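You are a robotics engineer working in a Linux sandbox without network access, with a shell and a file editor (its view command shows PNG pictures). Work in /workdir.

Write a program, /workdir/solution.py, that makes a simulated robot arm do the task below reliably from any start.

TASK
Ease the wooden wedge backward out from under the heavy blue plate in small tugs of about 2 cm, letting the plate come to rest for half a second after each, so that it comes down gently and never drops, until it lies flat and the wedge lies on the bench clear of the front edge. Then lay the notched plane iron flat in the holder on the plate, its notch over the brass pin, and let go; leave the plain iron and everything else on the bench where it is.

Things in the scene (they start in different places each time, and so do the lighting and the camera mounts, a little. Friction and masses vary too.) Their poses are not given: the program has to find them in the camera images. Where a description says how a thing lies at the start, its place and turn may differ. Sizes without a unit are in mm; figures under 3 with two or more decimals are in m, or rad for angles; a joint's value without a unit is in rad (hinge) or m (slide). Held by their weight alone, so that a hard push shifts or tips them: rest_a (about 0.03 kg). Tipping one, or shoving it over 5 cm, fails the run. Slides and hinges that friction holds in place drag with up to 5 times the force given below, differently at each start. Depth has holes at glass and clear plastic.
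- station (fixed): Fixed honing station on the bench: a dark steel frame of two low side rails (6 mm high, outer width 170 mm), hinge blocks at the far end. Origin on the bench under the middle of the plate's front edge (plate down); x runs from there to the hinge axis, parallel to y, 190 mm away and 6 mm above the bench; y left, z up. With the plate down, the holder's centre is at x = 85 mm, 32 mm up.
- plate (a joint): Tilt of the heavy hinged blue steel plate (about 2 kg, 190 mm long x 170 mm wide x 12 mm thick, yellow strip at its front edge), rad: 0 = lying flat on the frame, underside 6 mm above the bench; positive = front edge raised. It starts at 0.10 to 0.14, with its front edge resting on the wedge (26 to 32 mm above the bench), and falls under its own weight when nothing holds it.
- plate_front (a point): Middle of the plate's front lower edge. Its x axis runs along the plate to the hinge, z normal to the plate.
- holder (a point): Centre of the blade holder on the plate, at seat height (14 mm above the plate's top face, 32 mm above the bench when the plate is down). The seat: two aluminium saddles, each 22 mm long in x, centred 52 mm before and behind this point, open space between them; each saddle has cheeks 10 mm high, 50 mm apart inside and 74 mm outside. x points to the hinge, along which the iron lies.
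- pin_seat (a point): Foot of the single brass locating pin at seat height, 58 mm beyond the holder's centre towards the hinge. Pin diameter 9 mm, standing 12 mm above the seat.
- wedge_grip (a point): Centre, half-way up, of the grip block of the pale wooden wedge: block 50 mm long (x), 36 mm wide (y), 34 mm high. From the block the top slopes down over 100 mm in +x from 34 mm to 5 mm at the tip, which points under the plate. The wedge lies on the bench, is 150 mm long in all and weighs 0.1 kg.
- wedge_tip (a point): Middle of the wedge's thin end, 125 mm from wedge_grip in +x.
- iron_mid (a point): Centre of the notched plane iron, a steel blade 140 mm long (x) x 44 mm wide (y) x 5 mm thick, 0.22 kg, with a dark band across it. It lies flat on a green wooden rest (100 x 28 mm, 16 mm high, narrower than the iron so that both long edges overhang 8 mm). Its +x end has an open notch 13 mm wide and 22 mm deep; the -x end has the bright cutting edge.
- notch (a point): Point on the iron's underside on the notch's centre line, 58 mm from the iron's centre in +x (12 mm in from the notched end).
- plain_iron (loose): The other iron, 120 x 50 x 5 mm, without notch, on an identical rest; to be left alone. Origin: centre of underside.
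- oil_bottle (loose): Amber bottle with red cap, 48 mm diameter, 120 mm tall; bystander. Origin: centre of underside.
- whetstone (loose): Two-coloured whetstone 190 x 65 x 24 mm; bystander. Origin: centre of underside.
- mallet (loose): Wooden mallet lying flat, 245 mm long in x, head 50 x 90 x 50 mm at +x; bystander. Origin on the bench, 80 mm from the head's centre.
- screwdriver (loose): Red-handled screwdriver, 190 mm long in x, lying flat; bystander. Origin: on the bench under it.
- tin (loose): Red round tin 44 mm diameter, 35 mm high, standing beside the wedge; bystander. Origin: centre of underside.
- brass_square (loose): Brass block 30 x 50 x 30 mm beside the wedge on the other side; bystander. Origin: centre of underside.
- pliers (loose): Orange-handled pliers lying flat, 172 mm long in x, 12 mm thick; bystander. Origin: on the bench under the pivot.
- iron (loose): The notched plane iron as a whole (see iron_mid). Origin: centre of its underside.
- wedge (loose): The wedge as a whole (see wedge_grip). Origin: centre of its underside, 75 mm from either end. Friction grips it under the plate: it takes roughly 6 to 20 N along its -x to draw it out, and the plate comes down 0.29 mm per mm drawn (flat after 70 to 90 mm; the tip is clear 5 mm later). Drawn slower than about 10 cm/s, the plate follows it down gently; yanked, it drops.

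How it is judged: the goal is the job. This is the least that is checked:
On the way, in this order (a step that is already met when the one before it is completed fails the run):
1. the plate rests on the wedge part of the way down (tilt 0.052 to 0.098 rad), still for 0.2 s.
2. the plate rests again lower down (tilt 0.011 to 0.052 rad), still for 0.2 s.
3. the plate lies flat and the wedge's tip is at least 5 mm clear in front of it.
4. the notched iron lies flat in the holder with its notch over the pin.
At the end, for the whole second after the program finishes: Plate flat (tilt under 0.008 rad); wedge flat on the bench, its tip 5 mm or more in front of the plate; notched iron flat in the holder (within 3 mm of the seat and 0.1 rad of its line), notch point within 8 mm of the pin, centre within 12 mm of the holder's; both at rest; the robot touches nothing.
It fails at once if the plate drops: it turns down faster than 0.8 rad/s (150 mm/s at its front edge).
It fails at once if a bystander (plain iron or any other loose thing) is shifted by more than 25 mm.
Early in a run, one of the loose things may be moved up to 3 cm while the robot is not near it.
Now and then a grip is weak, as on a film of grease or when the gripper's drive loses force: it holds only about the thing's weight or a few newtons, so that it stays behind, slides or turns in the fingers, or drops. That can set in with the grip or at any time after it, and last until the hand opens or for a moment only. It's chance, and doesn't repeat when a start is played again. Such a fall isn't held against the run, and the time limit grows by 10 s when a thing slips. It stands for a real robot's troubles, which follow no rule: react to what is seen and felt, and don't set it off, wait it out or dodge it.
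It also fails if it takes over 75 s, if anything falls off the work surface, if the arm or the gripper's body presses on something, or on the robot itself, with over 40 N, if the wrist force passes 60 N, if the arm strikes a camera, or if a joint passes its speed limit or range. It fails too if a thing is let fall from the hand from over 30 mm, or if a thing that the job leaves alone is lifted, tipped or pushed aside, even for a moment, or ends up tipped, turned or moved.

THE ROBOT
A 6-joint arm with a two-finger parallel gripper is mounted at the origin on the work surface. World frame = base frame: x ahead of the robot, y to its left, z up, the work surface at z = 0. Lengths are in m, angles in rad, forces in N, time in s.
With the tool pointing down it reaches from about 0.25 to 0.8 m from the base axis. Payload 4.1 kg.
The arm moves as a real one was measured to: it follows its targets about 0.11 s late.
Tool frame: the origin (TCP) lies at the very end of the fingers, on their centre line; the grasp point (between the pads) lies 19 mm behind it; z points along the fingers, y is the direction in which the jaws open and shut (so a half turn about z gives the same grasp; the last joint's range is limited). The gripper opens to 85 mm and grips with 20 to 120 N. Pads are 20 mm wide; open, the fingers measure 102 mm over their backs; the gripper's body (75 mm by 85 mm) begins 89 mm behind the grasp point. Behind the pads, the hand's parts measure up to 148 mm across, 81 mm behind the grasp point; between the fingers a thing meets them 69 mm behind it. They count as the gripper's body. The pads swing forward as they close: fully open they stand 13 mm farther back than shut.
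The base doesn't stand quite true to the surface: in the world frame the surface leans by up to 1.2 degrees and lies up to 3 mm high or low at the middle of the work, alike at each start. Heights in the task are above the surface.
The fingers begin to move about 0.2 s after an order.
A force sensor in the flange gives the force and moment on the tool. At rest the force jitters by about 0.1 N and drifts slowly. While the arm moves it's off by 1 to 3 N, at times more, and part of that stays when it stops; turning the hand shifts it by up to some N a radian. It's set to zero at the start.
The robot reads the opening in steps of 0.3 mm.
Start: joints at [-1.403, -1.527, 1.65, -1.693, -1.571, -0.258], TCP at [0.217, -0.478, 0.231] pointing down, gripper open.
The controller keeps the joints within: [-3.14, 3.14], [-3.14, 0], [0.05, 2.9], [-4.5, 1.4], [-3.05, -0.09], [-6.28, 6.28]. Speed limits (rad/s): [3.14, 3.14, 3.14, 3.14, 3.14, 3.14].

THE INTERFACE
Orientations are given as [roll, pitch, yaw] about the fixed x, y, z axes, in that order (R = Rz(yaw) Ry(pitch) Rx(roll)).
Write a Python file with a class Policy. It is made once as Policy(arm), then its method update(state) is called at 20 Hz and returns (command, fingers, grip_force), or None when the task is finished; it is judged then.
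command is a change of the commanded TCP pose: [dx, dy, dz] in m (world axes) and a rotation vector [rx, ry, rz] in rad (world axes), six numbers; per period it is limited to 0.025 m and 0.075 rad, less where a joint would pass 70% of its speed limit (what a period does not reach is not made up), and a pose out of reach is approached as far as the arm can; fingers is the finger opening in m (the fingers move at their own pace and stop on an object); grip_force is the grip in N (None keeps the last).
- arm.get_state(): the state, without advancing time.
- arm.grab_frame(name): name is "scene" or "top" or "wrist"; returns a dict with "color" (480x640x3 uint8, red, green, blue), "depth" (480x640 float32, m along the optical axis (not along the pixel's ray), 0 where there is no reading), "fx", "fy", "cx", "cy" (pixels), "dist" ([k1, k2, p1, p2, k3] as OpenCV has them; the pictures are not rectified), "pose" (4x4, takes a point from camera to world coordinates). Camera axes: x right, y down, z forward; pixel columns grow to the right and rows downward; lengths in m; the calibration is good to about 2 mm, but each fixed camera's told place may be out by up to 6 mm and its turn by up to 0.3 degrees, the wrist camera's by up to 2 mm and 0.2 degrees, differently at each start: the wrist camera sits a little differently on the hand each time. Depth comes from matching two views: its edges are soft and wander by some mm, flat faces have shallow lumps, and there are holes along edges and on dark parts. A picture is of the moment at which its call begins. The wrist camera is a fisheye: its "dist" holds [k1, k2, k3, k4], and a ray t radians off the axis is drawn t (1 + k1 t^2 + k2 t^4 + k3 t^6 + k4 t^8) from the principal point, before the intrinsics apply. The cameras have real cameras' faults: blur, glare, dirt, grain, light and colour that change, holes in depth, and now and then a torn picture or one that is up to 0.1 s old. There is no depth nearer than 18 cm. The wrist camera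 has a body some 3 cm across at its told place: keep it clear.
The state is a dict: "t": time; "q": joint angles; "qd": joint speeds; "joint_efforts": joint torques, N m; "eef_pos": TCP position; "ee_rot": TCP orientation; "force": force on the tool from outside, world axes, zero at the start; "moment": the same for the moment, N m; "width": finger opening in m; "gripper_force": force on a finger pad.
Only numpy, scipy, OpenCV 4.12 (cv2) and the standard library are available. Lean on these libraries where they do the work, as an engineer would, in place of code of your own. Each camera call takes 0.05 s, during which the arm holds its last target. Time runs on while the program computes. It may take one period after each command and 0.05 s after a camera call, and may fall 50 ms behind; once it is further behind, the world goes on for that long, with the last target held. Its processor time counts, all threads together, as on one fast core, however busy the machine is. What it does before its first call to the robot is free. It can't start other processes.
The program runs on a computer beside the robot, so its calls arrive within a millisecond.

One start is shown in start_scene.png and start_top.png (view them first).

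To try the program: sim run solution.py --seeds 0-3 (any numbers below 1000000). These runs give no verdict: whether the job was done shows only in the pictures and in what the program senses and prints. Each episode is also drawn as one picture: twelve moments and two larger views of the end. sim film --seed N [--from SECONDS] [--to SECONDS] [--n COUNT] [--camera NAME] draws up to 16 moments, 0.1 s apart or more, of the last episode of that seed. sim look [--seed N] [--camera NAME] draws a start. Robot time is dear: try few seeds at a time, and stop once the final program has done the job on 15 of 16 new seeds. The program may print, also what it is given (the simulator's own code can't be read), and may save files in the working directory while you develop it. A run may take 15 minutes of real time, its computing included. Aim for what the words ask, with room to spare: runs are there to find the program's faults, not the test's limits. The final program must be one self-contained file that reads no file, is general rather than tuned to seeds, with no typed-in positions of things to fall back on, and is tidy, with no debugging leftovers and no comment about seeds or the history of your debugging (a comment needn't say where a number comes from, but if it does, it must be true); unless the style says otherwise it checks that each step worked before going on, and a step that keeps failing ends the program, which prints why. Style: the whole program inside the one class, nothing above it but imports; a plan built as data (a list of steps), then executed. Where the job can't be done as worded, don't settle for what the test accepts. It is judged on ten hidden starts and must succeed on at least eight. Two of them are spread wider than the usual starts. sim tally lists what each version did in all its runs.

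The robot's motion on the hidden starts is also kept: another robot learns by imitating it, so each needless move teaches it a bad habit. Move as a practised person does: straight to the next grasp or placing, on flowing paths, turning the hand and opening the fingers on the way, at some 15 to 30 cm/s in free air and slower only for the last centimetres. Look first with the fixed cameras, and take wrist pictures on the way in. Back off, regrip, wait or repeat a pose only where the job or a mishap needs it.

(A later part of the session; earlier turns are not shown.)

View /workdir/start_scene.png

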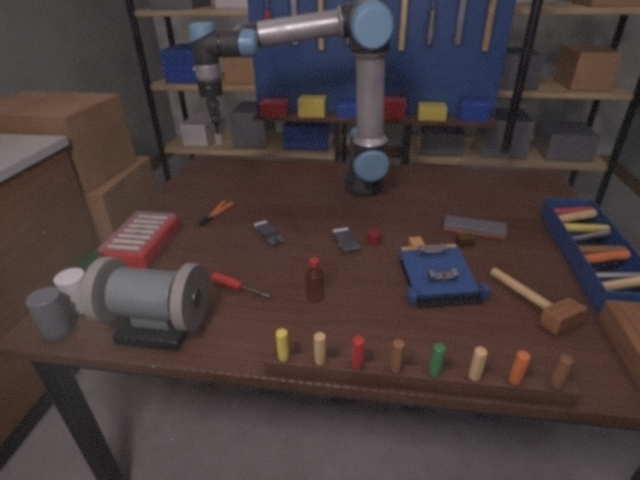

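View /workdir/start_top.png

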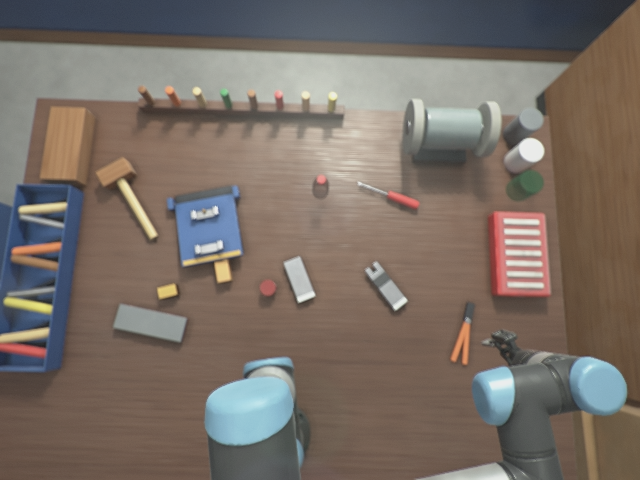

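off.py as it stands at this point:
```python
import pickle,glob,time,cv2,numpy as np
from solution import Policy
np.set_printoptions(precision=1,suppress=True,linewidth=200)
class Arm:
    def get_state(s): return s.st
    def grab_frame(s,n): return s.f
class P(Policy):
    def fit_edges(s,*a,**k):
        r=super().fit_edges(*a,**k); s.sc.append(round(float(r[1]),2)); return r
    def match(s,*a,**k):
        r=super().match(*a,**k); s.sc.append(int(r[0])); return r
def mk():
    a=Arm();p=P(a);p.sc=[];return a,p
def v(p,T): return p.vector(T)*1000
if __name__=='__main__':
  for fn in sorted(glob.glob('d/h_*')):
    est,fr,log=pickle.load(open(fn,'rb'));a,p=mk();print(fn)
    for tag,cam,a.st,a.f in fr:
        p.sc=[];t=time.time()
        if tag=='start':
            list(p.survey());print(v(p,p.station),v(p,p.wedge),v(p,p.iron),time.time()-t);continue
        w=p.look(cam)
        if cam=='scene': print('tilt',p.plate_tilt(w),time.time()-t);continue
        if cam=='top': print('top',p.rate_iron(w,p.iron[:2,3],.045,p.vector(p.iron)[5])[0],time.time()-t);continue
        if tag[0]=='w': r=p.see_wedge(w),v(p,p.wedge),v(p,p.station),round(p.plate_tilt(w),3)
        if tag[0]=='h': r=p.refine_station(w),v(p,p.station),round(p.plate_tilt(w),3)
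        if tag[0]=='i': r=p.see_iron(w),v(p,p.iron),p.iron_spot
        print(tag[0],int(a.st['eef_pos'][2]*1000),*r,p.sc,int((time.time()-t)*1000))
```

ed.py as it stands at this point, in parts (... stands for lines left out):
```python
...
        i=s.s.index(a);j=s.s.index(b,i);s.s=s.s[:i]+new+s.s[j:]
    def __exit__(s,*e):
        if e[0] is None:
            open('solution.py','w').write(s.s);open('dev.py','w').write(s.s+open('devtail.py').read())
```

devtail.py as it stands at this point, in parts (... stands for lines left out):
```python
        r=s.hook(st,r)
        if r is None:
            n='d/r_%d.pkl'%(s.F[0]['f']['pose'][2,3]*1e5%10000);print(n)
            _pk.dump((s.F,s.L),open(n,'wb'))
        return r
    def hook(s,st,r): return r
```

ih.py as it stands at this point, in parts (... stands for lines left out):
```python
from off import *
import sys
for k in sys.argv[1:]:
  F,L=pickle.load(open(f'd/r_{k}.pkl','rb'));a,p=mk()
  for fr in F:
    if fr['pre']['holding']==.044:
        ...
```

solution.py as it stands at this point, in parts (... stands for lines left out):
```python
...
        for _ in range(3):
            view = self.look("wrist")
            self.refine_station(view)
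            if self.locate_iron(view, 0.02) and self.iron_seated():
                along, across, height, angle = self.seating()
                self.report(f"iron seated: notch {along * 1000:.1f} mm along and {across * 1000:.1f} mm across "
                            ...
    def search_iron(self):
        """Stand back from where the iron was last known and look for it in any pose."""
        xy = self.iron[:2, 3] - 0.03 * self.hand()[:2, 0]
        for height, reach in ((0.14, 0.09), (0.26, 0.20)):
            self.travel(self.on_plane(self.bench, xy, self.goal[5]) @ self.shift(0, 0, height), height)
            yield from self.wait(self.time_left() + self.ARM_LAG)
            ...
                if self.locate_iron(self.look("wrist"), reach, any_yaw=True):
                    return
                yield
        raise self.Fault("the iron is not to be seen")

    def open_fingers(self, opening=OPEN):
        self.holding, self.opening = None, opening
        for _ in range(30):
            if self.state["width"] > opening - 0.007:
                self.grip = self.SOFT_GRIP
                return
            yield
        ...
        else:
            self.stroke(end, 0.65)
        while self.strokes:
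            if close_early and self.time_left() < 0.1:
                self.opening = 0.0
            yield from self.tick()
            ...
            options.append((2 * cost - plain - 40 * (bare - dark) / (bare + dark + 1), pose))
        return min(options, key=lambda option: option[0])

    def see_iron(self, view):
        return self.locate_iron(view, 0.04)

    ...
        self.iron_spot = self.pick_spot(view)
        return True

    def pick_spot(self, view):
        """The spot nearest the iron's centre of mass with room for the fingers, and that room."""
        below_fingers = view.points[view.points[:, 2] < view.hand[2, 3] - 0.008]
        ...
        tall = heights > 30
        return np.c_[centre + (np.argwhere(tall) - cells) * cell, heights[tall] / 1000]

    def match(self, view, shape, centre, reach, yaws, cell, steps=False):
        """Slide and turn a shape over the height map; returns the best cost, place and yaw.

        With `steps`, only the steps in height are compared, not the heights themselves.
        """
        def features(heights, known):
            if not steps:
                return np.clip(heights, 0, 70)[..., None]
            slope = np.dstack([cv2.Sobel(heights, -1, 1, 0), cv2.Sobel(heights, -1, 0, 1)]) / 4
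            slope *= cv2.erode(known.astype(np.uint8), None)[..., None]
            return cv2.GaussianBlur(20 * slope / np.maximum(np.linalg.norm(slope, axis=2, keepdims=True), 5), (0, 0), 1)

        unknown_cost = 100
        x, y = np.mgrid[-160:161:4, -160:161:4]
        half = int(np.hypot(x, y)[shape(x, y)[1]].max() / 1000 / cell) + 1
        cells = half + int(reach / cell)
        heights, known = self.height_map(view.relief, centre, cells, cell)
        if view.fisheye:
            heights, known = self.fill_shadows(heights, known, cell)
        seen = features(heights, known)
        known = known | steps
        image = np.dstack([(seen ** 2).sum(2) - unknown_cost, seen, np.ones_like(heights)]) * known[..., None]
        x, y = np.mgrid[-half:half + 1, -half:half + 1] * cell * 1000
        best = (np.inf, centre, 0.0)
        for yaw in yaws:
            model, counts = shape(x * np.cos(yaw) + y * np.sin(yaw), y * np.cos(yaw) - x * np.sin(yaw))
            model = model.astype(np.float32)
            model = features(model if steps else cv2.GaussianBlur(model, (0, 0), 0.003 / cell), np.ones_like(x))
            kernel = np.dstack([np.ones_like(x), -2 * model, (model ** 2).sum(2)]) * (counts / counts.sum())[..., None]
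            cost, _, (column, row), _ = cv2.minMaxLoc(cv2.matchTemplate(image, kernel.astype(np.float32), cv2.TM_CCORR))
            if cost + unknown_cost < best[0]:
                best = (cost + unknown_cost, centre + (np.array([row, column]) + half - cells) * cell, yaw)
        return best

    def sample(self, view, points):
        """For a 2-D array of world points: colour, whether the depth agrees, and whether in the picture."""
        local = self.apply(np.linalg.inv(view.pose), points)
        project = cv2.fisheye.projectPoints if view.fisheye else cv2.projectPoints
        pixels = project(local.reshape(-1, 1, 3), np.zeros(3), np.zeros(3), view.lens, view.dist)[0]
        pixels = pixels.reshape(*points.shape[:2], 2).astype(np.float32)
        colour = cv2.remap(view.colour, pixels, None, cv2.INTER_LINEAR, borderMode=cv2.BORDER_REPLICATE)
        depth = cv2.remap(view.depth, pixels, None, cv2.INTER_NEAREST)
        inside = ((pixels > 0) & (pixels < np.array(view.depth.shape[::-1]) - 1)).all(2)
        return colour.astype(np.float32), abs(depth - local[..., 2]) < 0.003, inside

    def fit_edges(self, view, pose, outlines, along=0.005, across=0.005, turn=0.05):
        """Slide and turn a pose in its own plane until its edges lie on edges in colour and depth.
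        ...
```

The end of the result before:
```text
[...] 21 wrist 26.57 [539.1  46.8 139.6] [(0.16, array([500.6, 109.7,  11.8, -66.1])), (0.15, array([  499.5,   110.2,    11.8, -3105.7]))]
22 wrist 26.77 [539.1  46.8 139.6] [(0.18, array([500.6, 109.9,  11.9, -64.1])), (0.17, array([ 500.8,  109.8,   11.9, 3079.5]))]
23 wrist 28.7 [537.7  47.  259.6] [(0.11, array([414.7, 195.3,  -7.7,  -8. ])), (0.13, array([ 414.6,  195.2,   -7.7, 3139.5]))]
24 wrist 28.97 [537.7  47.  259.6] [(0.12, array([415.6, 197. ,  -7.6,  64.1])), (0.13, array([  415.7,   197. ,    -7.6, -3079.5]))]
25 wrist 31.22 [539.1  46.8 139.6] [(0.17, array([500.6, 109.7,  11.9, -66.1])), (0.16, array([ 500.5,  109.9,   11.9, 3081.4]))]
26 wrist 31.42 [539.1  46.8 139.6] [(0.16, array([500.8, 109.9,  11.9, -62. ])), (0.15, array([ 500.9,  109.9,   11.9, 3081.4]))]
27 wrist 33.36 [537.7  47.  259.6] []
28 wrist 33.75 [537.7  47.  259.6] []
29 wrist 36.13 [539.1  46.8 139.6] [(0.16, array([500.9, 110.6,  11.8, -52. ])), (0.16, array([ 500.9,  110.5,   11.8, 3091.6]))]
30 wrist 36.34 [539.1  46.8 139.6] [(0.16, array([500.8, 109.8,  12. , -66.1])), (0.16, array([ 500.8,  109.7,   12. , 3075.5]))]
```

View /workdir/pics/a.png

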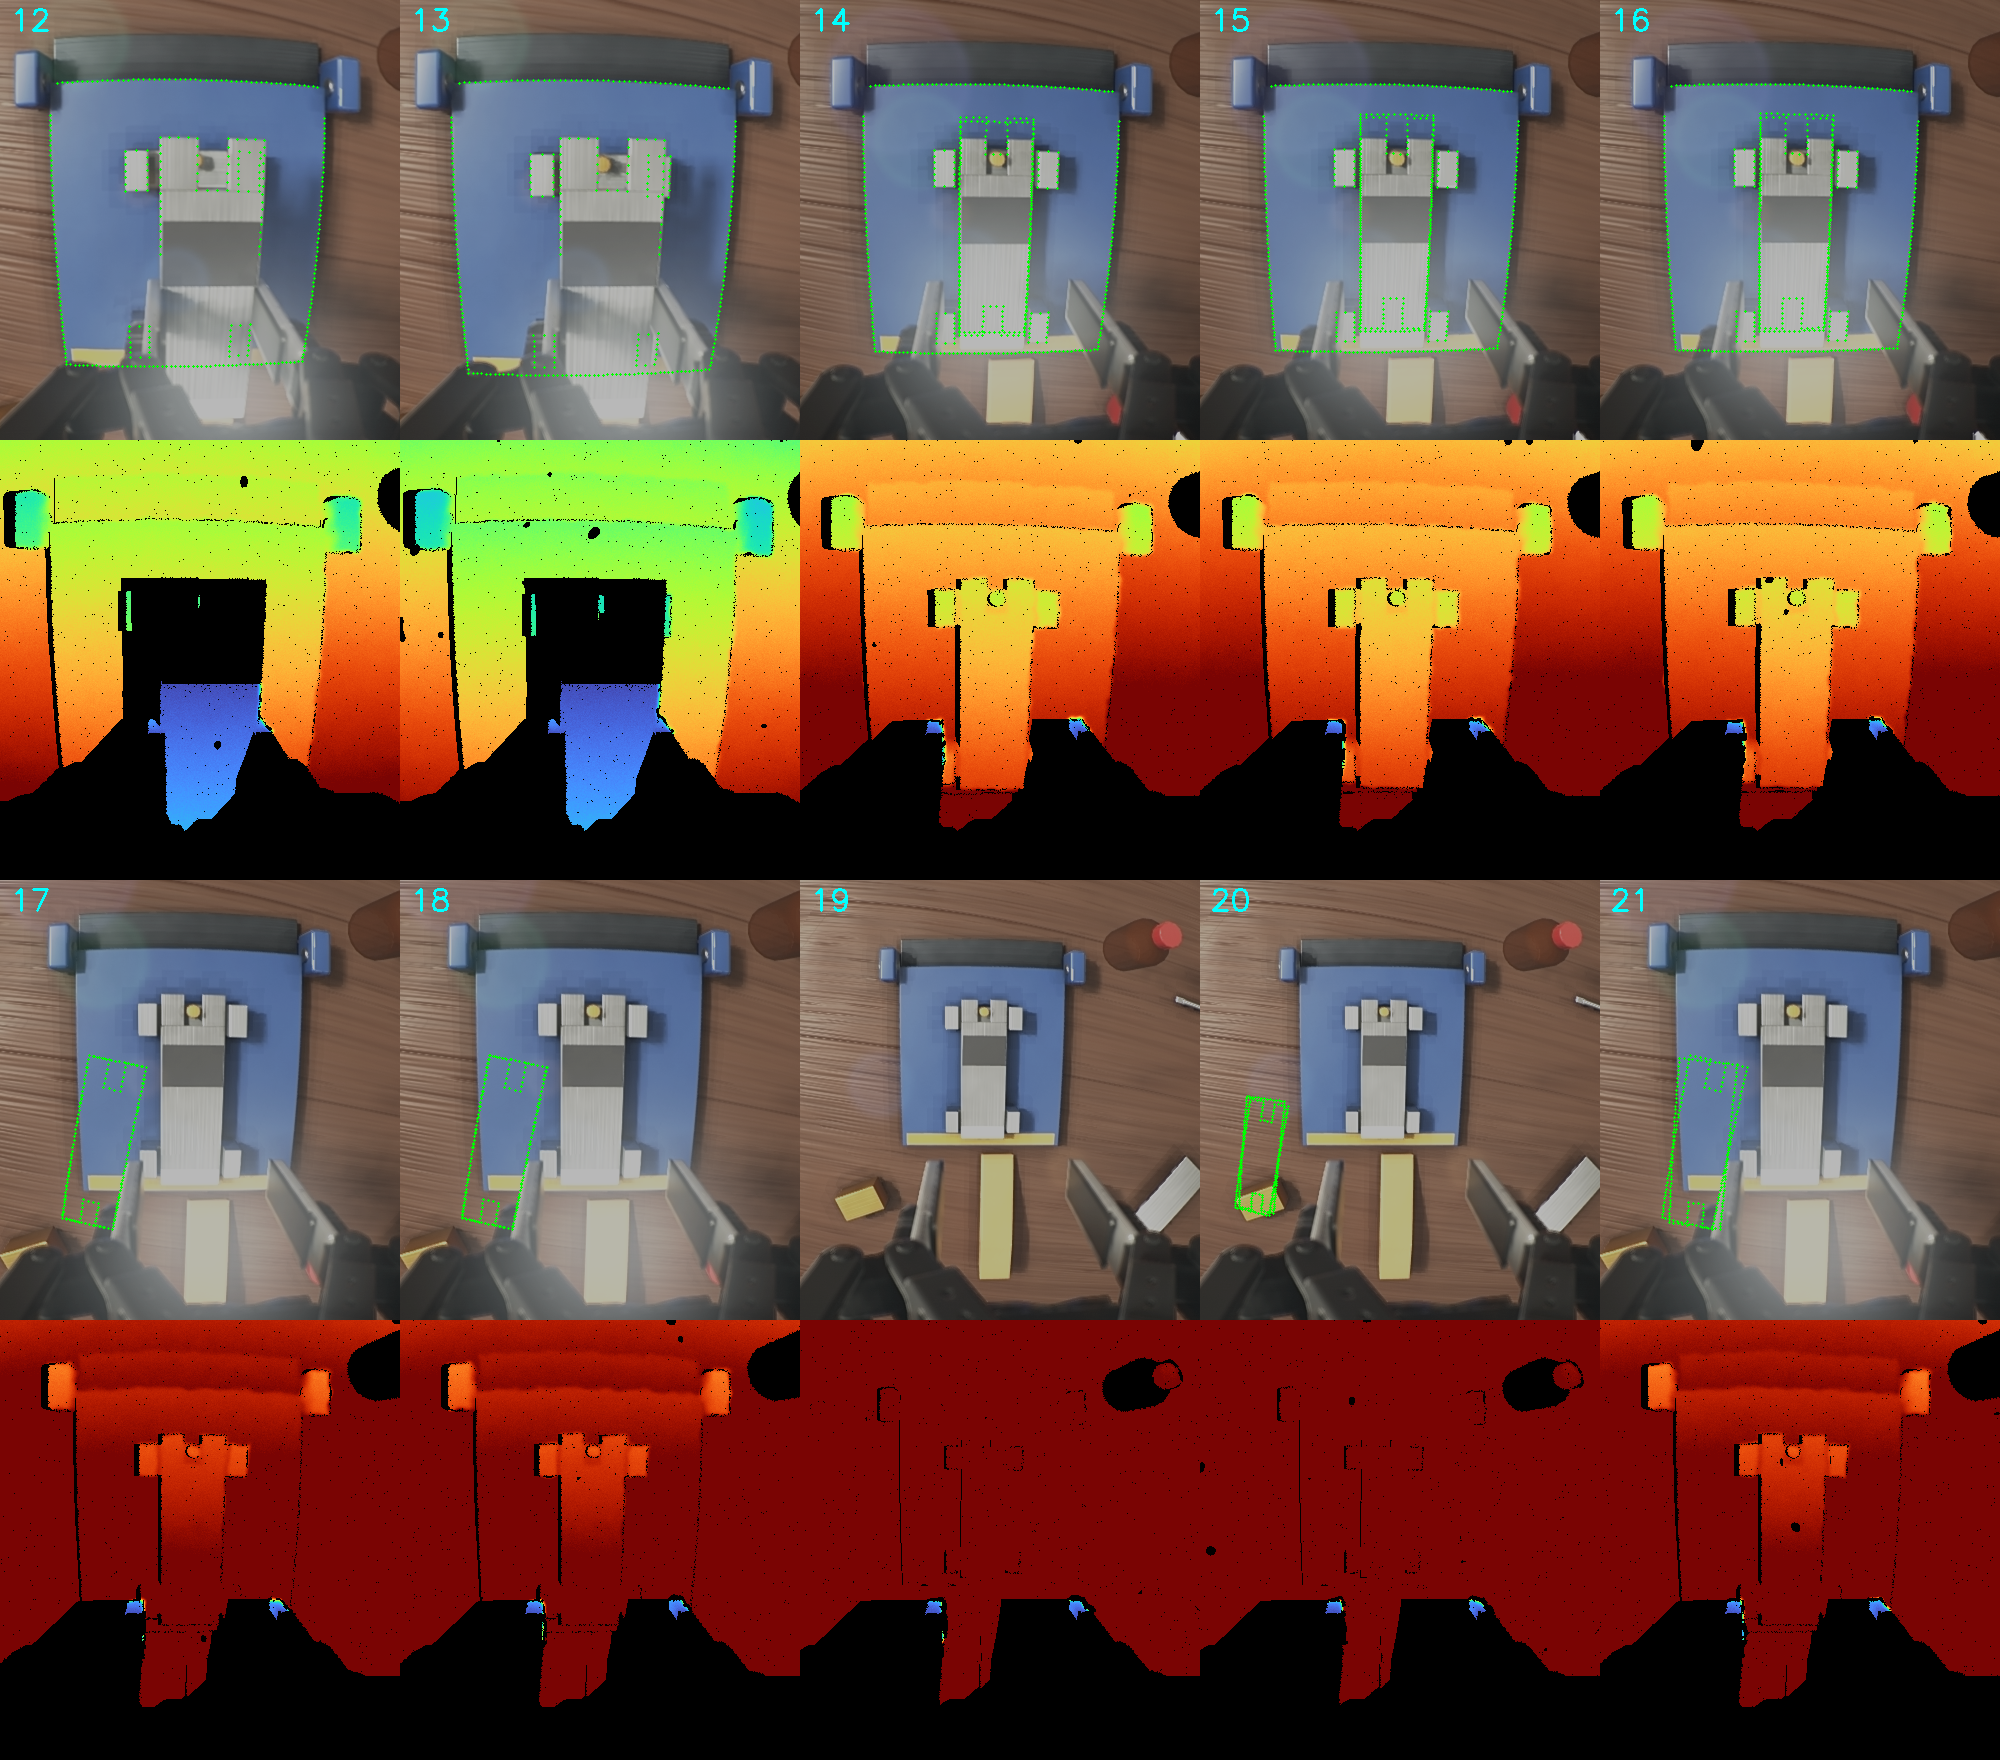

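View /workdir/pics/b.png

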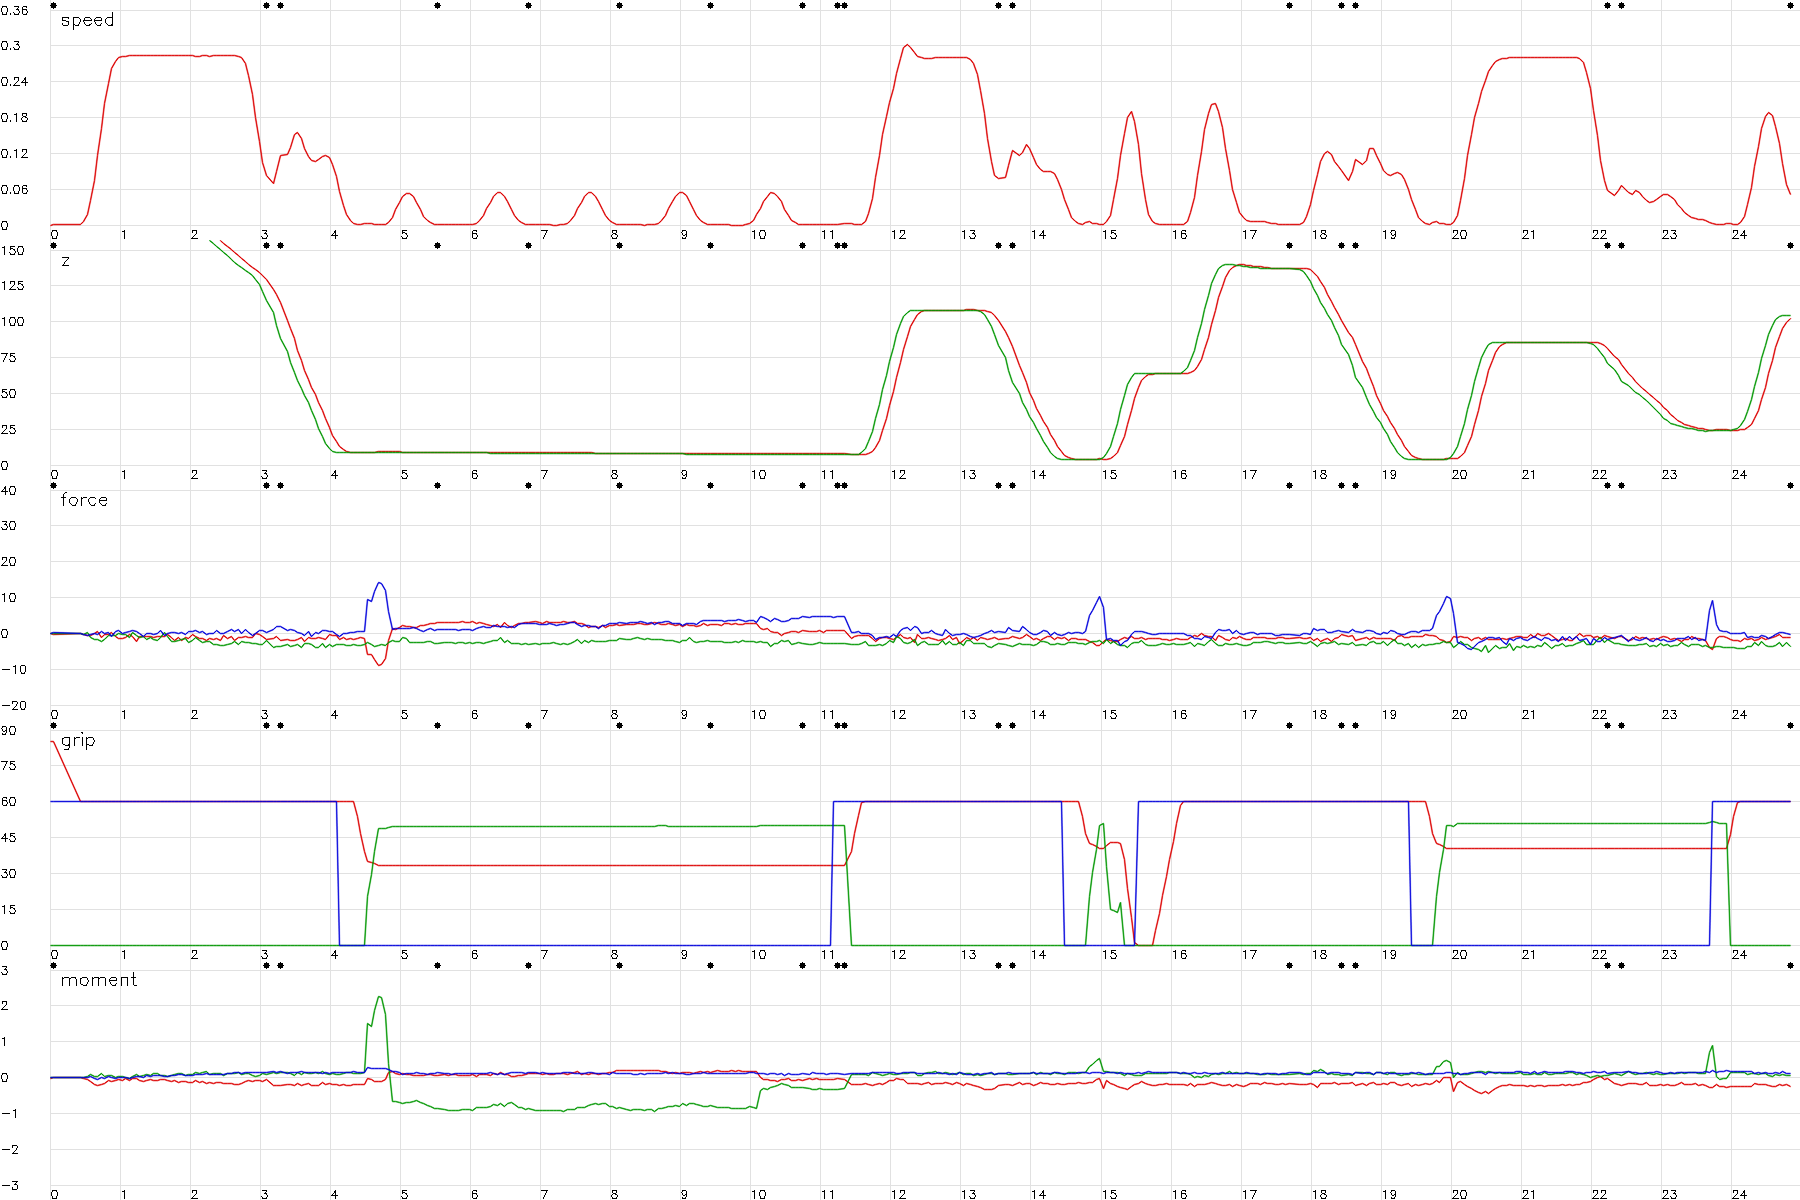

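```bash
cd /workdir; python3 - <<'E'
s=open('devtail.py').read()
s=s.replace("_pk.dump((s.F,s.L),open(n,'wb'))","_pk.dump((s.F[:1]+s.F[1:][-28:],s.L),open(n,'wb'))")
open('devtail.py','w').write(s)
from ed import Ed
with Ed() as r:
    r.between("    def match(self","    def sample(",'''    def match(self, view, shape, centre, reach, yaws, cell, steps=False):
        """Slide and turn a shape over the height map; returns the best cost, place and yaw.

        The cost is the mean squared difference in height. With `steps` it is the share of the
        shape's steps in height that is missing, whatever it lies on and whatever stands beside it.
        """
        x, y = np.mgrid[-160:161:4, -160:161:4]
        half = int(np.hypot(x, y)[shape(x, y)[1]].max() / 1000 / cell) + 1
        cells = half + int(reach / cell)
        heights, known = self.height_map(view.relief, centre, cells, cell)
        if view.fisheye:
            heights, known = self.fill_shadows(heights, known, cell)
        if steps:
            base, image = 1, self.height_steps(heights, known)
        else:
            base, heights = 100, np.clip(heights, 0, 70)    # an unknown cell costs as much as 10 mm
            image = np.dstack([heights ** 2 - base, heights, np.ones_like(heights)]) * known[..., None]

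        x, y = np.mgrid[-half:half + 1, -half:half + 1] * cell * 1000
        fits = []
        for yaw in yaws:
            model, counts = shape(x * np.cos(yaw) + y * np.sin(yaw), y * np.cos(yaw) - x * np.sin(yaw))
            model = model.astype(np.float32)
            if steps:
                edges = self.height_steps(model, np.ones_like(x))
                flat = (model > 0) & (edges.sum(2) < 0.1)
                kernel = (flat / flat.sum())[..., None] - edges / (edges ** 2).sum()
            else:
                model = cv2.GaussianBlur(model, (0, 0), 0.003 / cell)
                kernel = np.dstack([np.ones_like(x), -2 * model, model ** 2]) * (counts / counts.sum())[..., None]
            costs = cv2.matchTemplate(image, kernel.astype(np.float32), cv2.TM_CCORR)
            cost, _, (column, row), _ = cv2.minMaxLoc(costs)
            fits.append((base + cost, centre + (np.array([row, column]) + half - cells) * cell, yaw))
        return min(fits, key=lambda fit: fit[0])

    @staticmethod
    def height_steps(heights, known):
        """Steps of 4 mm and more, all counted alike, in one channel for each way they face."""
        slope = np.dstack([cv2.Sobel(heights, -1, 1, 0), cv2.Sobel(heights, -1, 0, 1)]) / 4
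        slope *= cv2.erode(known.astype(np.uint8), None)[..., None]
        size = np.linalg.norm(slope, axis=2, keepdims=True) + 1e-6
        slope *= np.clip((size - 1.5) / 2.5, 0, 1) / size
        return cv2.GaussianBlur(np.maximum(np.dstack([slope, -slope]), 0), (0, 0), 0.8)

''')
    r.between("    def see_iron(","    def pick_spot",'''    def see_iron(self, view, reach=0.04, any_yaw=False):
        """Find the iron in a wrist view, at whatever height and slant it lies."""
        xy, yaw = self.iron[:2, 3], self.vector(self.iron)[5]
        if any_yaw:
            sectors = np.split(np.linspace(0, np.pi, 48, endpoint=False), 6)
            guesses = [self.match(view, self.iron_shape, xy, reach, yaws, 0.003, steps=True) for yaws in sectors]
            guesses = sorted(guesses, key=lambda guess: guess[0])[:3]
        else:
            guesses = [self.match(view, self.iron_shape, xy, reach, yaw + self.fan(0.24, 9), 0.003, steps=True)]
        iron, score = max((self.fit_iron(view, xy, yaw) for _, xy, yaw in guesses), key=lambda fit: fit[1])
        if score < 0.36:
            return False
        self.iron, self.bench = iron, view.plane
        self.iron_spot = self.pick_spot(view)
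        return True

    def fit_iron(self, view, xy, yaw):
        """Fit the iron's top face and then its outline, either way round; returns pose and score."""
        x, y, _ = self.apply(np.linalg.inv(self.shift(*xy, 0, yaw=yaw)), view.points).T
        face = view.points[(abs(x) < 0.044) & (abs(y) < 0.016)]
        if len(face) < 100:
            return None, 0.0
        top = self.fit_plane(face, np.array([0, 0, np.median(face[:, 2])]), (0.03, 0.008, 0.003, 0.002))
        if np.linalg.norm((top - view.plane)[:2]) < 0.035:
            top = view.plane + [0, 0, (top - view.plane) @ [*xy, 1]]
        poses = [self.on_plane(top, xy, yaw + flip) @ self.shift(0, 0, -0.005) for flip in (0, np.pi)]
        return max((self.fit_edges(view, pose, self.IRON_EDGES, along=0.013) for pose in poses), key=lambda fit: fit[1])

''')
    r("self.locate_iron(view, 0.02)","self.see_iron(view, 0.012)")
    r.between("        for height, reach in","        raise self.Fault(\"the iron is not to be",'''        for height, reach in ((0.12, 0.08), (0.24, 0.18)):
            lookout = self.on_plane(self.bench, xy, self.goal[5]) @ self.shift(0, 0, height)
            yield from self.wait(self.travel(lookout, lookout[2, 3]) + 0.05)
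            for _ in range(2):
                if self.see_iron(self.look("wrist"), reach, any_yaw=True):
                    return
                yield
''')
    r('''            if self.state["width"] > opening - 0.007:
''','''            empty = self.state["width"] < 0.01
            if empty or self.state["width"] > opening - 0.007:
''')
    r("self.time_left() < 0.1:","self.time_left() < 0.19:")
E
cat > ti.py <<'E'
from off import *
import sys
for k in sys.argv[1:]:
  F,L=pickle.load(open(f'd/r_{k}.pkl','rb'));a,p=mk()
  for n,fr in enumerate(F):
    if fr['cam']=='wrist' and n>8 and not fr['pre']['holding']:
      out=[]
      for args in ((.04,),(.08,True),(.18,True)):
        a.st=fr['st'];a.f=fr['f'];p.__dict__.update(fr['pre']);w=p.look('wrist');p.sc=[];t=time.time()
        ok=p.see_iron(w,*args);out+=[ok,v(p,p.iron)[[0,1,2,5]],[x for x in p.sc if isinstance(x,float)],round(time.time()-t,2)]
      print(k,n,int(a.st['eef_pos'][2]*1e3),*out)
E
export OMP_NUM_THREADS=1 OPENBLAS_NUM_THREADS=1; python3 ti.py 809b 253 588 913 9380 8170;python3 off.py | grep -E '^[wdi]' | cut -c1-130
```

```text
809b 10 103 True [ 389.1 -447.7   11.3 -146.3] [0.71, 0.59] 0.04 True [ 389.2 -447.7   11.3 -148.4] [0.58, 0.68, 0.29, 0.21, 0.24, 0.24] 0.21 True [ 389.2 -447.7   11.3 -148.4] [0.58, 0.68, 0.29, 0.21, 0.22, 0.24] 0.35
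809b 11 86 True [ 388.5 -447.3   11.3 -152.3] [0.8, 0.7] 0.04 True [ 388.6 -447.2   11.3 -150.9] [0.7, 0.77, 0.27, 0.21, 0.25, 0.23] 0.21 True [ 388.6 -447.2   11.3 -150.9] [0.7, 0.77, 0.27, 0.21, 0.25, 0.23] 0.32
809b 14 100 True [558.2  49.   32.1 154. ] [0.75, 0.66] 0.05 True [558.2  49.   32.1 155. ] [0.75, 0.66, 0.22, 0.23, 0.39, 0.35] 0.2 True [558.2  49.   32.1 155. ] [0.75, 0.66, 0.22, 0.23, 0.43, 0.39] 0.39
809b 15 102 True [558.1  48.9  32.1 154. ] [0.76, 0.67] 0.04 True [558.1  48.9  32.1 155. ] [0.75, 0.66, 0.21, 0.21, 0.43, 0.39] 0.22 True [558.1  48.9  32.1 155. ] [0.75, 0.66, 0.21, 0.21, 0.43, 0.39] 0.3
809b 16 102 True [558.3  49.   32.1 156. ] [0.73, 0.65] 0.04 True [558.1  48.9  32.1 155. ] [0.73, 0.66, 0.2, 0.22, 0.43, 0.42] 0.26 True [558.1  48.9  32.1 155. ] [0.73, 0.66, 0.2, 0.22, 0.43, 0.42] 0.33
809b 17 139 True [558.2  48.8  31.9 156. ] [0.69, 0.6] 0.04 True [558.   48.7  31.9 155. ] [0.68, 0.6, 0.19, 0.2, 0.42, 0.37] 0.21 True [558.   48.7  31.9 155. ] [0.68, 0.6, 0.19, 0.2, 0.42, 0.37] 0.35
809b 18 139 True [558.2  48.8  32.  156. ] [0.69, 0.6] 0.05 True [558.1  48.7  32.  155. ] [0.71, 0.61, 0.19, 0.22, 0.39, 0.35] 0.22 True [558.1  48.7  32.  155. ] [0.71, 0.61, 0.19, 0.22, 0.39, 0.35] 0.38
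809b 19 259 True [557.6  48.1  31.5 154. ] [0.56, 0.48] 0.05 True [557.6  48.   31.5 155. ] [0.56, 0.49, 0.19, 0.19, 0.3, 0.29] 0.25 True [557.6  48.   31.5 155. ] [0.56, 0.49, 0.19, 0.19, 0.3, 0.29] 0.39
809b 20 259 True [557.9  48.2  31.6 154. ] [0.55, 0.48] 0.05 True [557.7  48.1  31.6 155. ] [0.53, 0.47, 0.19, 0.19, 0.33, 0.29] 0.26 True [557.7  48.1  31.6 155. ] [0.53, 0.47, 0.19, 0.19, 0.33, 0.29] 0.4
809b 21 139 True [558.3  48.6  31.9 154. ] [0.73, 0.63] 0.05 True [558.1  48.5  31.9 155. ] [0.69, 0.61, 0.19, 0.2, 0.42, 0.37] 0.25 True [558.1  48.5  31.9 155. ] [0.69, 0.61, 0.19, 0.2, 0.42, 0.37] 0.4
809b 22 139 True [557.9  48.8  31.9 156. ] [0.7, 0.61] 0.05 True [558.   48.7  31.9 155. ] [0.7, 0.61, 0.2, 0.21, 0.42, 0.37] 0.25 True [558.   48.7  31.9 155. ] [0.7, 0.61, 0.2, 0.21, 0.42, 0.37] 0.3
809b 23 259 True [557.6  48.1  31.5 154. ] [0.56, 0.49] 0.04 True [557.7  48.1  31.5 155. ] [0.54, 0.48, 0.21, 0.2, 0.33, 0.31] 0.21 True [557.7  48.1  31.5 155. ] [0.54, 0.48, 0.21, 0.2, 0.33, 0.31] 0.38
809b 24 259 True [557.6  48.1  31.5 154. ] [0.56, 0.49] 0.05 True [557.7  48.1  31.6 155. ] [0.55, 0.48, 0.19, 0.2, 0.36, 0.32] 0.22 True [557.7  48.1  31.6 155. ] [0.55, 0.48, 0.19, 0.2, 0.36, 0.32] 0.34
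809b 25 139 True [558.   48.8  32.  154. ] [0.68, 0.6] 0.04 True [558.1  48.8  32.  155. ] [0.69, 0.6, 0.2, 0.2, 0.38, 0.34] 0.2 True [558.1  48.8  32.  155. ] [0.69, 0.6, 0.2, 0.2, 0.38, 0.34] 0.3
809b 26 139 True [558.2  48.8  32.  156. ] [0.68, 0.6] 0.04 True [558.1  48.8  32.  155. ] [0.69, 0.6, 0.19, 0.21, 0.39, 0.36] 0.19 True [558.1  48.8  32.  155. ] [0.69, 0.6, 0.19, 0.21, 0.39, 0.36] 0.3
809b 27 259 True [557.7  48.   31.6 154. ] [0.57, 0.49] 0.04 True [557.7  48.1  31.6 152.9] [0.56, 0.48, 0.2, 0.19, 0.33, 0.32] 0.19 True [557.7  48.1  31.6 152.9] [0.56, 0.48, 0.2, 0.19, 0.33, 0.32] 0.36
809b 28 259 True [557.6  48.2  31.6 156. ] [0.55, 0.49] 0.04 True [557.7  48.1  31.6 155. ] [0.56, 0.5, 0.19, 0.2, 0.33, 0.31] 0.21 True [557.7  48.1  31.6 155. ] [0.56, 0.5, 0.19, 0.2, 0.33, 0.31] 0.4
809b 29 139 True [557.9  48.8  32.  156. ] [0.72, 0.63] 0.05 True [558.1  48.8  32.  155. ] [0.74, 0.64, 0.19, 0.2, 0.38, 0.34] 0.19 True [558.1  48.8  32.  155. ] [0.74, 0.64, 0.19, 0.2, 0.38, 0.34] 0.28
809b 30 139 True [558.   48.8  31.9 154. ] [0.71, 0.62] 0.04 True [558.1  48.8  31.9 155. ] [0.71, 0.62, 0.19, 0.19, 0.4, 0.35] 0.18 True [558.1  48.8  31.9 155. ] [0.71, 0.62, 0.19, 0.19, 0.4, 0.35] 0.28
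253 10 87 True [ 395.5 -365.7   12.6  140. ] [0.66, 0.54] 0.04 True [ 395.3 -365.6   12.6  138.9] [0.66, 0.54, 0.23, 0.22, 0.18, 0.19] 0.19 True [ 395.3 -365.6   12.6  138.9] [0.66, 0.54, 0.16, 0.18, 0.16, 0.14] 0.29
253 11 72 True [ 394.7 -365.    12.5  130. ] [0.74, 0.63] 0.04 True [ 394.6 -365.1   12.5  130.9] [0.74, 0.63, 0.21, 0.22, 0.18, 0.19] 0.19 True [ 394.6 -365.1   12.5  130.9] [0.74, 0.63, 0.17, 0.17, 0.18, 0.19] 0.29
253 14 102 True [598.4 102.3  33.8 681.6] [0.79, 0.69] 0.04 True [598.5 102.3  33.8 680.4] [0.78, 0.67, 0.21, 0.21, 0.39, 0.36] 0.2 True [598.5 102.3  33.8 680.4] [0.78, 0.67, 0.21, 0.21, 0.39, 0.36] 0.29
588 10 96 True [ 419.9 -119.2   13.2  330.7] [0.76, 0.64] 0.04 True [ 420.  -119.3   13.2  331.1] [0.75, 0.63, 0.19, 0.17, 0.18, 0.2] 0.19 True [ 420.  -119.3   13.2  331.1] [0.75, 0.63, 0.19, 0.17, 0.21, 0.21] 0.28
588 11 80 True [ 420.1 -119.3   13.1  332.7] [0.78, 0.68] 0.04 True [ 419.9 -119.2   13.1  333.2] [0.77, 0.66, 0.23, 0.17, 0.2, 0.25] 0.19 True [ 419.9 -119.2   13.1  333.2] [0.77, 0.66, 0.23, 0.17, 0.22, 0.23] 0.34
588 14 102 True [638.5 142.5  33.5 156.6] [0.66, 0.59] 0.05 True [638.3 142.5  33.5 154.8] [0.66, 0.59, 0.19, 0.19, 0.42, 0.38] 0.24 True [638.3 142.5  33.5 154.8] [0.66, 0.59, 0.46, 0.42, 0.19, 0.19] 0.37
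913 10 100 True [ 397.3 -245.4   14.2 -879.5] [0.75, 0.66] 0.05 True [ 396.2 -244.7   14.2 -878.3] [0.56, 0.6, 0.19, 0.16, 0.2, 0.2] 0.24 True [ 493.9 -382.    14.3  252.3] [0.56, 0.6, 0.83, 0.56, 0.19, 0.16] 0.34
913 11 85 True [ 397.1 -245.1   14.1 -879.5] [0.82, 0.72] 0.04 True [ 396.1 -244.7   14.1 -878.3] [0.62, 0.66, 0.18, 0.17, 0.16, 0.18] 0.19 True [ 494.  -381.1   14.2  261.8] [0.62, 0.66, 0.94, 0.65, 0.18, 0.17] 0.28
913 14 103 True [546.4 256.1  34.5 452.3] [0.73, 0.63] 0.04 True [546.1 256.   34.5 454.1] [0.72, 0.62, 0.69, 0.6, 0.34, 0.31] 0.19 True [546.1 256.   34.5 454.1] [0.72, 0.62, 0.69, 0.6, 0.34, 0.31] 0.29
9380 10 100 True [ 428.6 -281.4   13.8  148.4] [0.75, 0.66] 0.04 True [ 428.5 -281.4   13.8  148.9] [0.75, 0.65, 0.18, 0.18, 0.19, 0.18] 0.19 True [ 428.5 -281.4   13.8  148.9] [0.75, 0.65, 0.2, 0.17, 0.18, 0.18] 0.34
9380 11 82 True [ 428.2 -281.4   13.7  148.4] [0.79, 0.71] 0.05 True [ 428.3 -281.3   13.7  150.9] [0.8, 0.7, 0.18, 0.17, 0.21, 0.21] 0.21 True [ 428.3 -281.3   13.7  150.9] [0.8, 0.7, 0.22, 0.19, 0.21, 0.21] 0.32
9380 12 137 True [ 428.3 -280.9   13.8  150.7] [0.75, 0.65] 0.04 True [ 428.2 -280.9   13.8  148.9] [0.76, 0.65, 0.2, 0.21, 0.2, 0.18] 0.21 True [ 428.2 -280.9   13.8  148.9] [0.76, 0.65, 0.25, 0.23, 0.2, 0.21] 0.32
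9380 13 100 True [ 428.2 -280.8   13.8  150. ] [0.82, 0.73] 0.04 True [ 428.2 -280.8   13.8  150.9] [0.81, 0.71, 0.18, 0.23, 0.17, 0.16] 0.19 True [ 428.2 -280.8   13.8  150.9] [0.81, 0.71, 0.23, 0.19, 0.18, 0.23] 0.29
9380 14 83 True [ 428.2 -280.8   13.7  150. ] [0.85, 0.75] 0.04 True [ 428.4 -280.7   13.7  150.9] [0.83, 0.73, 0.23, 0.23, 0.21, 0.17] 0.21 True [ 428.4 -280.7   13.7  150.9] [0.83, 0.73, 0.23, 0.19, 0.23, 0.23] 0.3
9380 17 102 True [579.  150.1  33.8 273.2] [0.72, 0.64] 0.04 True [579.  150.1  33.8 275.9] [0.71, 0.64, 0.2, 0.19, 0.37, 0.35] 0.19 True [579.  150.1  33.8 275.9] [0.71, 0.64, 0.2, 0.19, 0.37, 0.35] 0.29
8170 13 106 True [ 401.9 -158.3   15.5  -72.3] [0.55, 0.49] 0.04 True [ 402.  -158.3   15.5  -69.3] [0.51, 0.41, 0.48, 0.55, 0.18, 0.21] 0.19 True [ 402.  -158.3   15.5  -69.3] [0.51, 0.41, 0.48, 0.55, 0.21, 0.17] 0.33
8170 14 91 True [ 401.7 -158.3   15.5  -72.3] [0.64, 0.56] 0.05 True [ 401.8 -158.2   15.5  -75.5] [0.54, 0.47, 0.56, 0.64, 0.15, 0.18] 0.25 True [ 401.8 -158.2   15.5  -75.5] [0.54, 0.47, 0.18, 0.16, 0.56, 0.64] 0.38
8170 15 158 True [ 402.1 -158.3   15.7  -72.3] [0.63, 0.54] 0.05 True [ 402.1 -158.2   15.7  -73.4] [0.54, 0.46, 0.52, 0.61, 0.16, 0.16] 0.23 True [ 402.1 -158.2   15.7  -73.4] [0.54, 0.46, 0.52, 0.61, 0.23, 0.18] 0.38
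8170 16 100 True [ 402.  -158.4   15.5  -78. ] [0.65, 0.58] 0.05 True [ 401.8 -158.3   15.5  -79.5] [0.54, 0.47, 0.56, 0.63, 0.16, 0.16] 0.25 True [ 401.8 -158.3   15.5  -79.5] [0.54, 0.47, 0.56, 0.63, 0.2, 0.18] 0.36
8170 17 81 True [ 402.3 -158.4   15.4  -78. ] [0.65, 0.57] 0.05 True [ 402.1 -158.4   15.4  -75.5] [0.56, 0.47, 0.57, 0.65, 0.18, 0.17] 0.24 True [ 402.1 -158.4   15.4  -75.5] [0.56, 0.47, 0.57, 0.65, 0.16, 0.16] 0.37
8170 18 158 True [ 402.8 -158.7   15.7  -80. ] [0.61, 0.54] 0.05 True [ 402.7 -158.6   15.7  -79.5] [0.51, 0.43, 0.53, 0.6, 0.17, 0.17] 0.24 True [ 402.7 -158.6   15.7  -79.5] [0.51, 0.43, 0.53, 0.6, 0.21, 0.17] 0.36
8170 19 100 True [ 404.4 -158.5   15.5  -78. ] [0.71, 0.61] 0.05 True [ 404.4 -158.5   15.5  -81.4] [0.59, 0.52, 0.62, 0.71, 0.18, 0.19] 0.21 True [ 404.4 -158.5   15.5  -81.4] [0.59, 0.52, 0.62, 0.71, 0.22, 0.16] 0.29
8170 20 81 True [ 402.4 -158.7   15.4  -78. ] [0.68, 0.6] 0.04 True [ 402.5 -158.6   15.4  -75.5] [0.57, 0.5, 0.59, 0.67, 0.17, 0.19] 0.19 True [ 402.5 -158.6   15.4  -75.5] [0.57, 0.5, 0.59, 0.67, 0.19, 0.18] 0.3
8170 21 158 True [ 402.9 -159.1   15.7  -75.9] [0.6, 0.53] 0.04 True [ 402.9 -159.2   15.7  -73.4] [0.51, 0.43, 0.51, 0.58, 0.16, 0.17] 0.19 True [ 402.9 -159.2   15.7  -73.4] [0.51, 0.43, 0.51, 0.58, 0.22, 0.19] 0.3
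8170 22 100 True [ 403.9 -158.9   15.5  -75.9] [0.64, 0.57] 0.04 True [ 402.6 -158.9   15.5  -73.4] [0.57, 0.5, 0.56, 0.62, 0.18, 0.16] 0.19 True [ 402.6 -158.9   15.5  -73.4] [0.57, 0.5, 0.56, 0.62, 0.2, 0.18] 0.29
8170 23 81 True [ 402.7 -158.8   15.4  -75.9] [0.64, 0.57] 0.04 True [ 402.8 -158.9   15.4  -75.5] [0.56, 0.48, 0.58, 0.64, 0.16, 0.19] 0.19 True [ 402.8 -158.9   15.4  -75.5] [0.56, 0.48, 0.58, 0.64, 0.19, 0.17] 0.3
d/h_118170.pkl
w 199 True [507.   41.4   2.4   1.3 -10.9 105.9] [539.7  38.5   2.7   1.2 -10.9 110.9] 0.134 [71, 0.49, 0, 0.54] 44
w 187 True [509.7  41.8   2.3   1.3 -10.8 105.9] [539.9  38.6   2.6   1.2 -10.8 110.9] 0.134 [40, 0.49, 0, 0.54] 40
w 153 True [510.7  42.4   2.1   1.2 -10.6 116.7] [540.4  38.3   2.4   1.2 -10.6 113.8] 0.135 [43, 0.57, 0, 0.56] 39
w 113 True [507.2  41.7   1.9   1.2 -10.6 116.7] [540.9  38.4   2.3   1.1 -10.6 120.5] 0.134 [49, 0.5, 0, 0.61] 38
w 89 True [507.5  41.8   1.9   1.2 -10.6 105.9] [541.7  38.8   2.3   1.1 -10.6 112.8] 0.133 [53, 0.52, 0, 0.61] 39
w 85 True [507.7  41.8   1.9   1.2 -10.5 105.9] [541.7  38.8   2.3   1.1 -10.6 112.8] 0.133 [51, 0.57, 0, 0.62] 39
i 199 True [ 401.5 -158.1   16.1    5.3   -9.2  -70.4] (-0.002, np.float64(0.014345708273466255)) [0, 0.53, 0.47] 41
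i 187 True [ 401.2 -157.4   15.8    5.7   -8.8  -84.5] (-0.014, np.float64(0.01257503653443344)) [0, 0.49, 0.42] 39
i 153 True [ 401.2 -157.9   15.7    5.9   -8.8  -94.5] (-0.002, np.float64(0.014125074218866556)) [0, 0.52, 0.46] 39
i 113 True [ 401.5 -158.5   15.6    5.6   -9.   -74.5] (-0.002, np.float64(0.013661690932453152)) [0, 0.51, 0.46] 42
i 89 True [ 401.9 -158.2   15.5    5.5   -9.   -74.5] (-0.002, np.float64(0.013662937653212411)) [0, 0.59, 0.53] 40
i 85 True [ 402.5 -158.5   15.6    5.3   -9.3  -72.5] (-0.002, np.float64(0.013993246479158318)) [0, 0.63, 0.54] 40
d/h_120253.pkl
w 199 True [485.8  40.3  -0.4  -7.3  -7.8 679.5] [532.8  51.    0.1  -7.2  -7.9 669.8] 0.119 [77, 0.7, 0, 0.73] 44
w 187 True [485.4  40.2  -0.5  -7.2  -7.8 679.5] [532.8  51.   -0.   -7.1  -7.8 669.8] 0.119 [47, 0.68, 0, 0.73] 49
w 153 True [485.3  40.3  -0.5  -6.9  -8.1 665.3] [532.9  51.1  -0.   -7.   -8.  672.6] 0.119 [70, 0.65, 0, 0.75] 40
w 113 True [485.8  40.4  -0.4  -7.1  -7.9 679.5] [533.2  51.4   0.1  -7.   -8.  672.6] 0.119 [72, 0.66, 0, 0.77] 38
w 89 True [485.8  40.8  -0.4  -7.2  -7.9 679.5] [533.2  51.4   0.1  -7.1  -8.  672.6] 0.119 [69, 0.77, 0, 0.79] 40
w 85 True [485.7  40.6  -0.2  -7.3  -8.  679.5] [533.2  51.4   0.3  -7.2  -8.1 672.6] 0.119 [77, 0.8, 0, 0.78] 39
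i 189 True [ 394.1 -365.6   12.8    2.2   -9.4  130. ] (-0.002, np.float64(0.0143444460754154)) [0, 0.66, 0.58] 42
i 177 True [ 394.1 -365.6   12.8    2.3   -9.2  130. ] (-0.002, np.float64(0.01438316434308917)) [0, 0.65, 0.55] 44
i 143 True [ 394.2 -365.5   12.7    2.3   -9.2  130. ] (-0.002, np.float64(0.014027239098071922)) [0, 0.65, 0.56] 41
i 103 True [ 394.3 -365.1   12.9    2.2   -9.1  130.2] (-0.002, np.float64(0.011309665002928269)) [0, 0.66, 0.55] 41
i 79 True [ 394.9 -364.7   13.1    2.3   -9.1  126.4] (-0.002, np.float64(0.014642378207224277)) [0, 0.62, 0.53] 42
i 75 True [ 395.  -365.    13.2    2.2   -9.4  126.6] (-0.002, np.float64(0.014911732470803121)) [0, 0.63, 0.53] 41
d/h_120809.pkl
w 199 True [441.8  10.1  -2.2  -3.3 -11.4 155.9] [475.4  35.7  -1.9  -3.3 -11.4 154.4] 0.13 [45, 0.61, 0, 0.7] 42
w 187 True [441.5  10.5  -2.3  -3.1 -10.8 155.9] [475.4  36.   -2.   -3.1 -10.8 154.4] 0.13 [51, 0.65, 0, 0.68] 38
w 153 True [443.7  11.   -2.2  -3.1 -10.5 155.9] [475.6  36.   -1.9  -3.1 -10.5 154.4] 0.129 [59, 0.68, 0, 0.7] 38
w 113 True [443.8  11.8  -2.1  -3.1 -10.8 155.9] [476.3  36.2  -1.7  -3.1 -10.8 154.4] 0.129 [58, 0.79, 0, 0.61] 38
w 89 True [441.9  11.1  -2.   -3.2 -10.8 155.9] [475.8  36.5  -1.7  -3.2 -10.8 154.4] 0.129 [62, 0.68, 0, 0.77] 39
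w 85 True [443.3  11.3  -1.9  -3.4 -10.8 155.9] [475.8  36.5  -1.5  -3.4 -10.8 154.4] 0.129 [60, 0.68, 0, 0.8] 38
i 189 True [ 388.  -448.1   11.5    3.    -9.5 -152. ] (-0.002, np.float64(0.012090818326854505)) [0, 0.66, 0.56] 42
i 177 True [ 388.1 -447.7   11.3    3.1   -9.  -152. ] (-0.002, np.float64(0.010392059988107338)) [0, 0.64, 0.54] 41
i 143 True [ 388.1 -447.7   11.5    3.2   -9.2 -150. ] (0.01, np.float64(0.014218917407758753)) [0, 0.62, 0.54] 42
i 102 True [ 389.5 -446.3   11.7    2.9   -9.1 -155.9] (-0.002, np.float64(0.01111464469012503)) [0, 0.49, 0.44] 44
i 78 True [ 388.6 -447.4   12.1    2.9   -9.2 -150. ] (-0.002, np.float64(0.01518100864905113)) [0, 0.64, 0.56] 46
i 74 True [ 388.7 -447.5   12.     2.9   -9.3 -150. ] (-0.002, np.float64(0.015118801030502043)) [0, 0.63, 0.54] 47
d/h_120913.pkl
w 199 True [433.7 199.7   0.4  -5.4 -10.3 458.1] [471.9 219.7   0.8  -5.2 -10.3 448.1] 0.119 [72, 0.7, 0, 0.67] 48
w 187 True [433.6 199.6   0.3  -5.1  -9.7 449.4] [471.7 219.6   0.7  -5.1  -9.7 448.1] 0.12 [94, 0.67, 0, 0.67] 48
w 153 True [434.6 200.4   0.3  -5.1  -9.9 449.4] [471.8 220.2   0.7  -5.1  -9.9 447.9] 0.119 [81, 0.78, 0, 0.68] 46
w 113 True [435.3 200.6   0.3  -5.  -10.  449.4] [472.1 220.3   0.7  -5.  -10.  447.9] 0.119 [60, 0.76, 0, 0.68] 43
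w 89 True [435.  200.6   0.3  -5.2 -10.  449.4] [471.6 220.3   0.8  -5.1 -10.1 438.7] 0.12 [82, 0.78, 0, 0.69] 42
w 85 True [434.6 200.2   0.4  -5.1 -10.1 449.4] [472.1 220.5   0.9  -5.  -10.1 447.1] 0.119 [62, 0.77, 0, 0.7] 43
i 189 True [ 397.  -245.2   14.4   11.2   -3.2 -879.7] (-0.002, np.float64(0.013462046147732479)) [0, 0.7, 0.6] 46
i 177 True [ 397.  -245.3   14.2   11.1   -2.8 -877.7] (-0.002, np.float64(0.014530046524765469)) [0, 0.69, 0.59] 47
i 143 True [ 397.2 -245.1   14.3   11.2   -2.6 -875.6] (-0.002, np.float64(0.014226422851107808)) [0, 0.7, 0.61] 47
i 102 True [ 397.4 -245.3   14.2   11.2   -2.8 -875.6] (-0.002, np.float64(0.013850793730189494)) [0, 0.77, 0.66] 52
i 78 True [ 397.6 -245.2   14.3   11.1   -2.8 -879.7] (-0.002, np.float64(0.014910180590238067)) [0, 0.77, 0.66] 45
i 74 True [ 397.7 -245.1   14.4   11.1   -3.3 -879.7] (-0.002, np.float64(0.014073474928422085)) [0, 0.76, 0.65] 47
```

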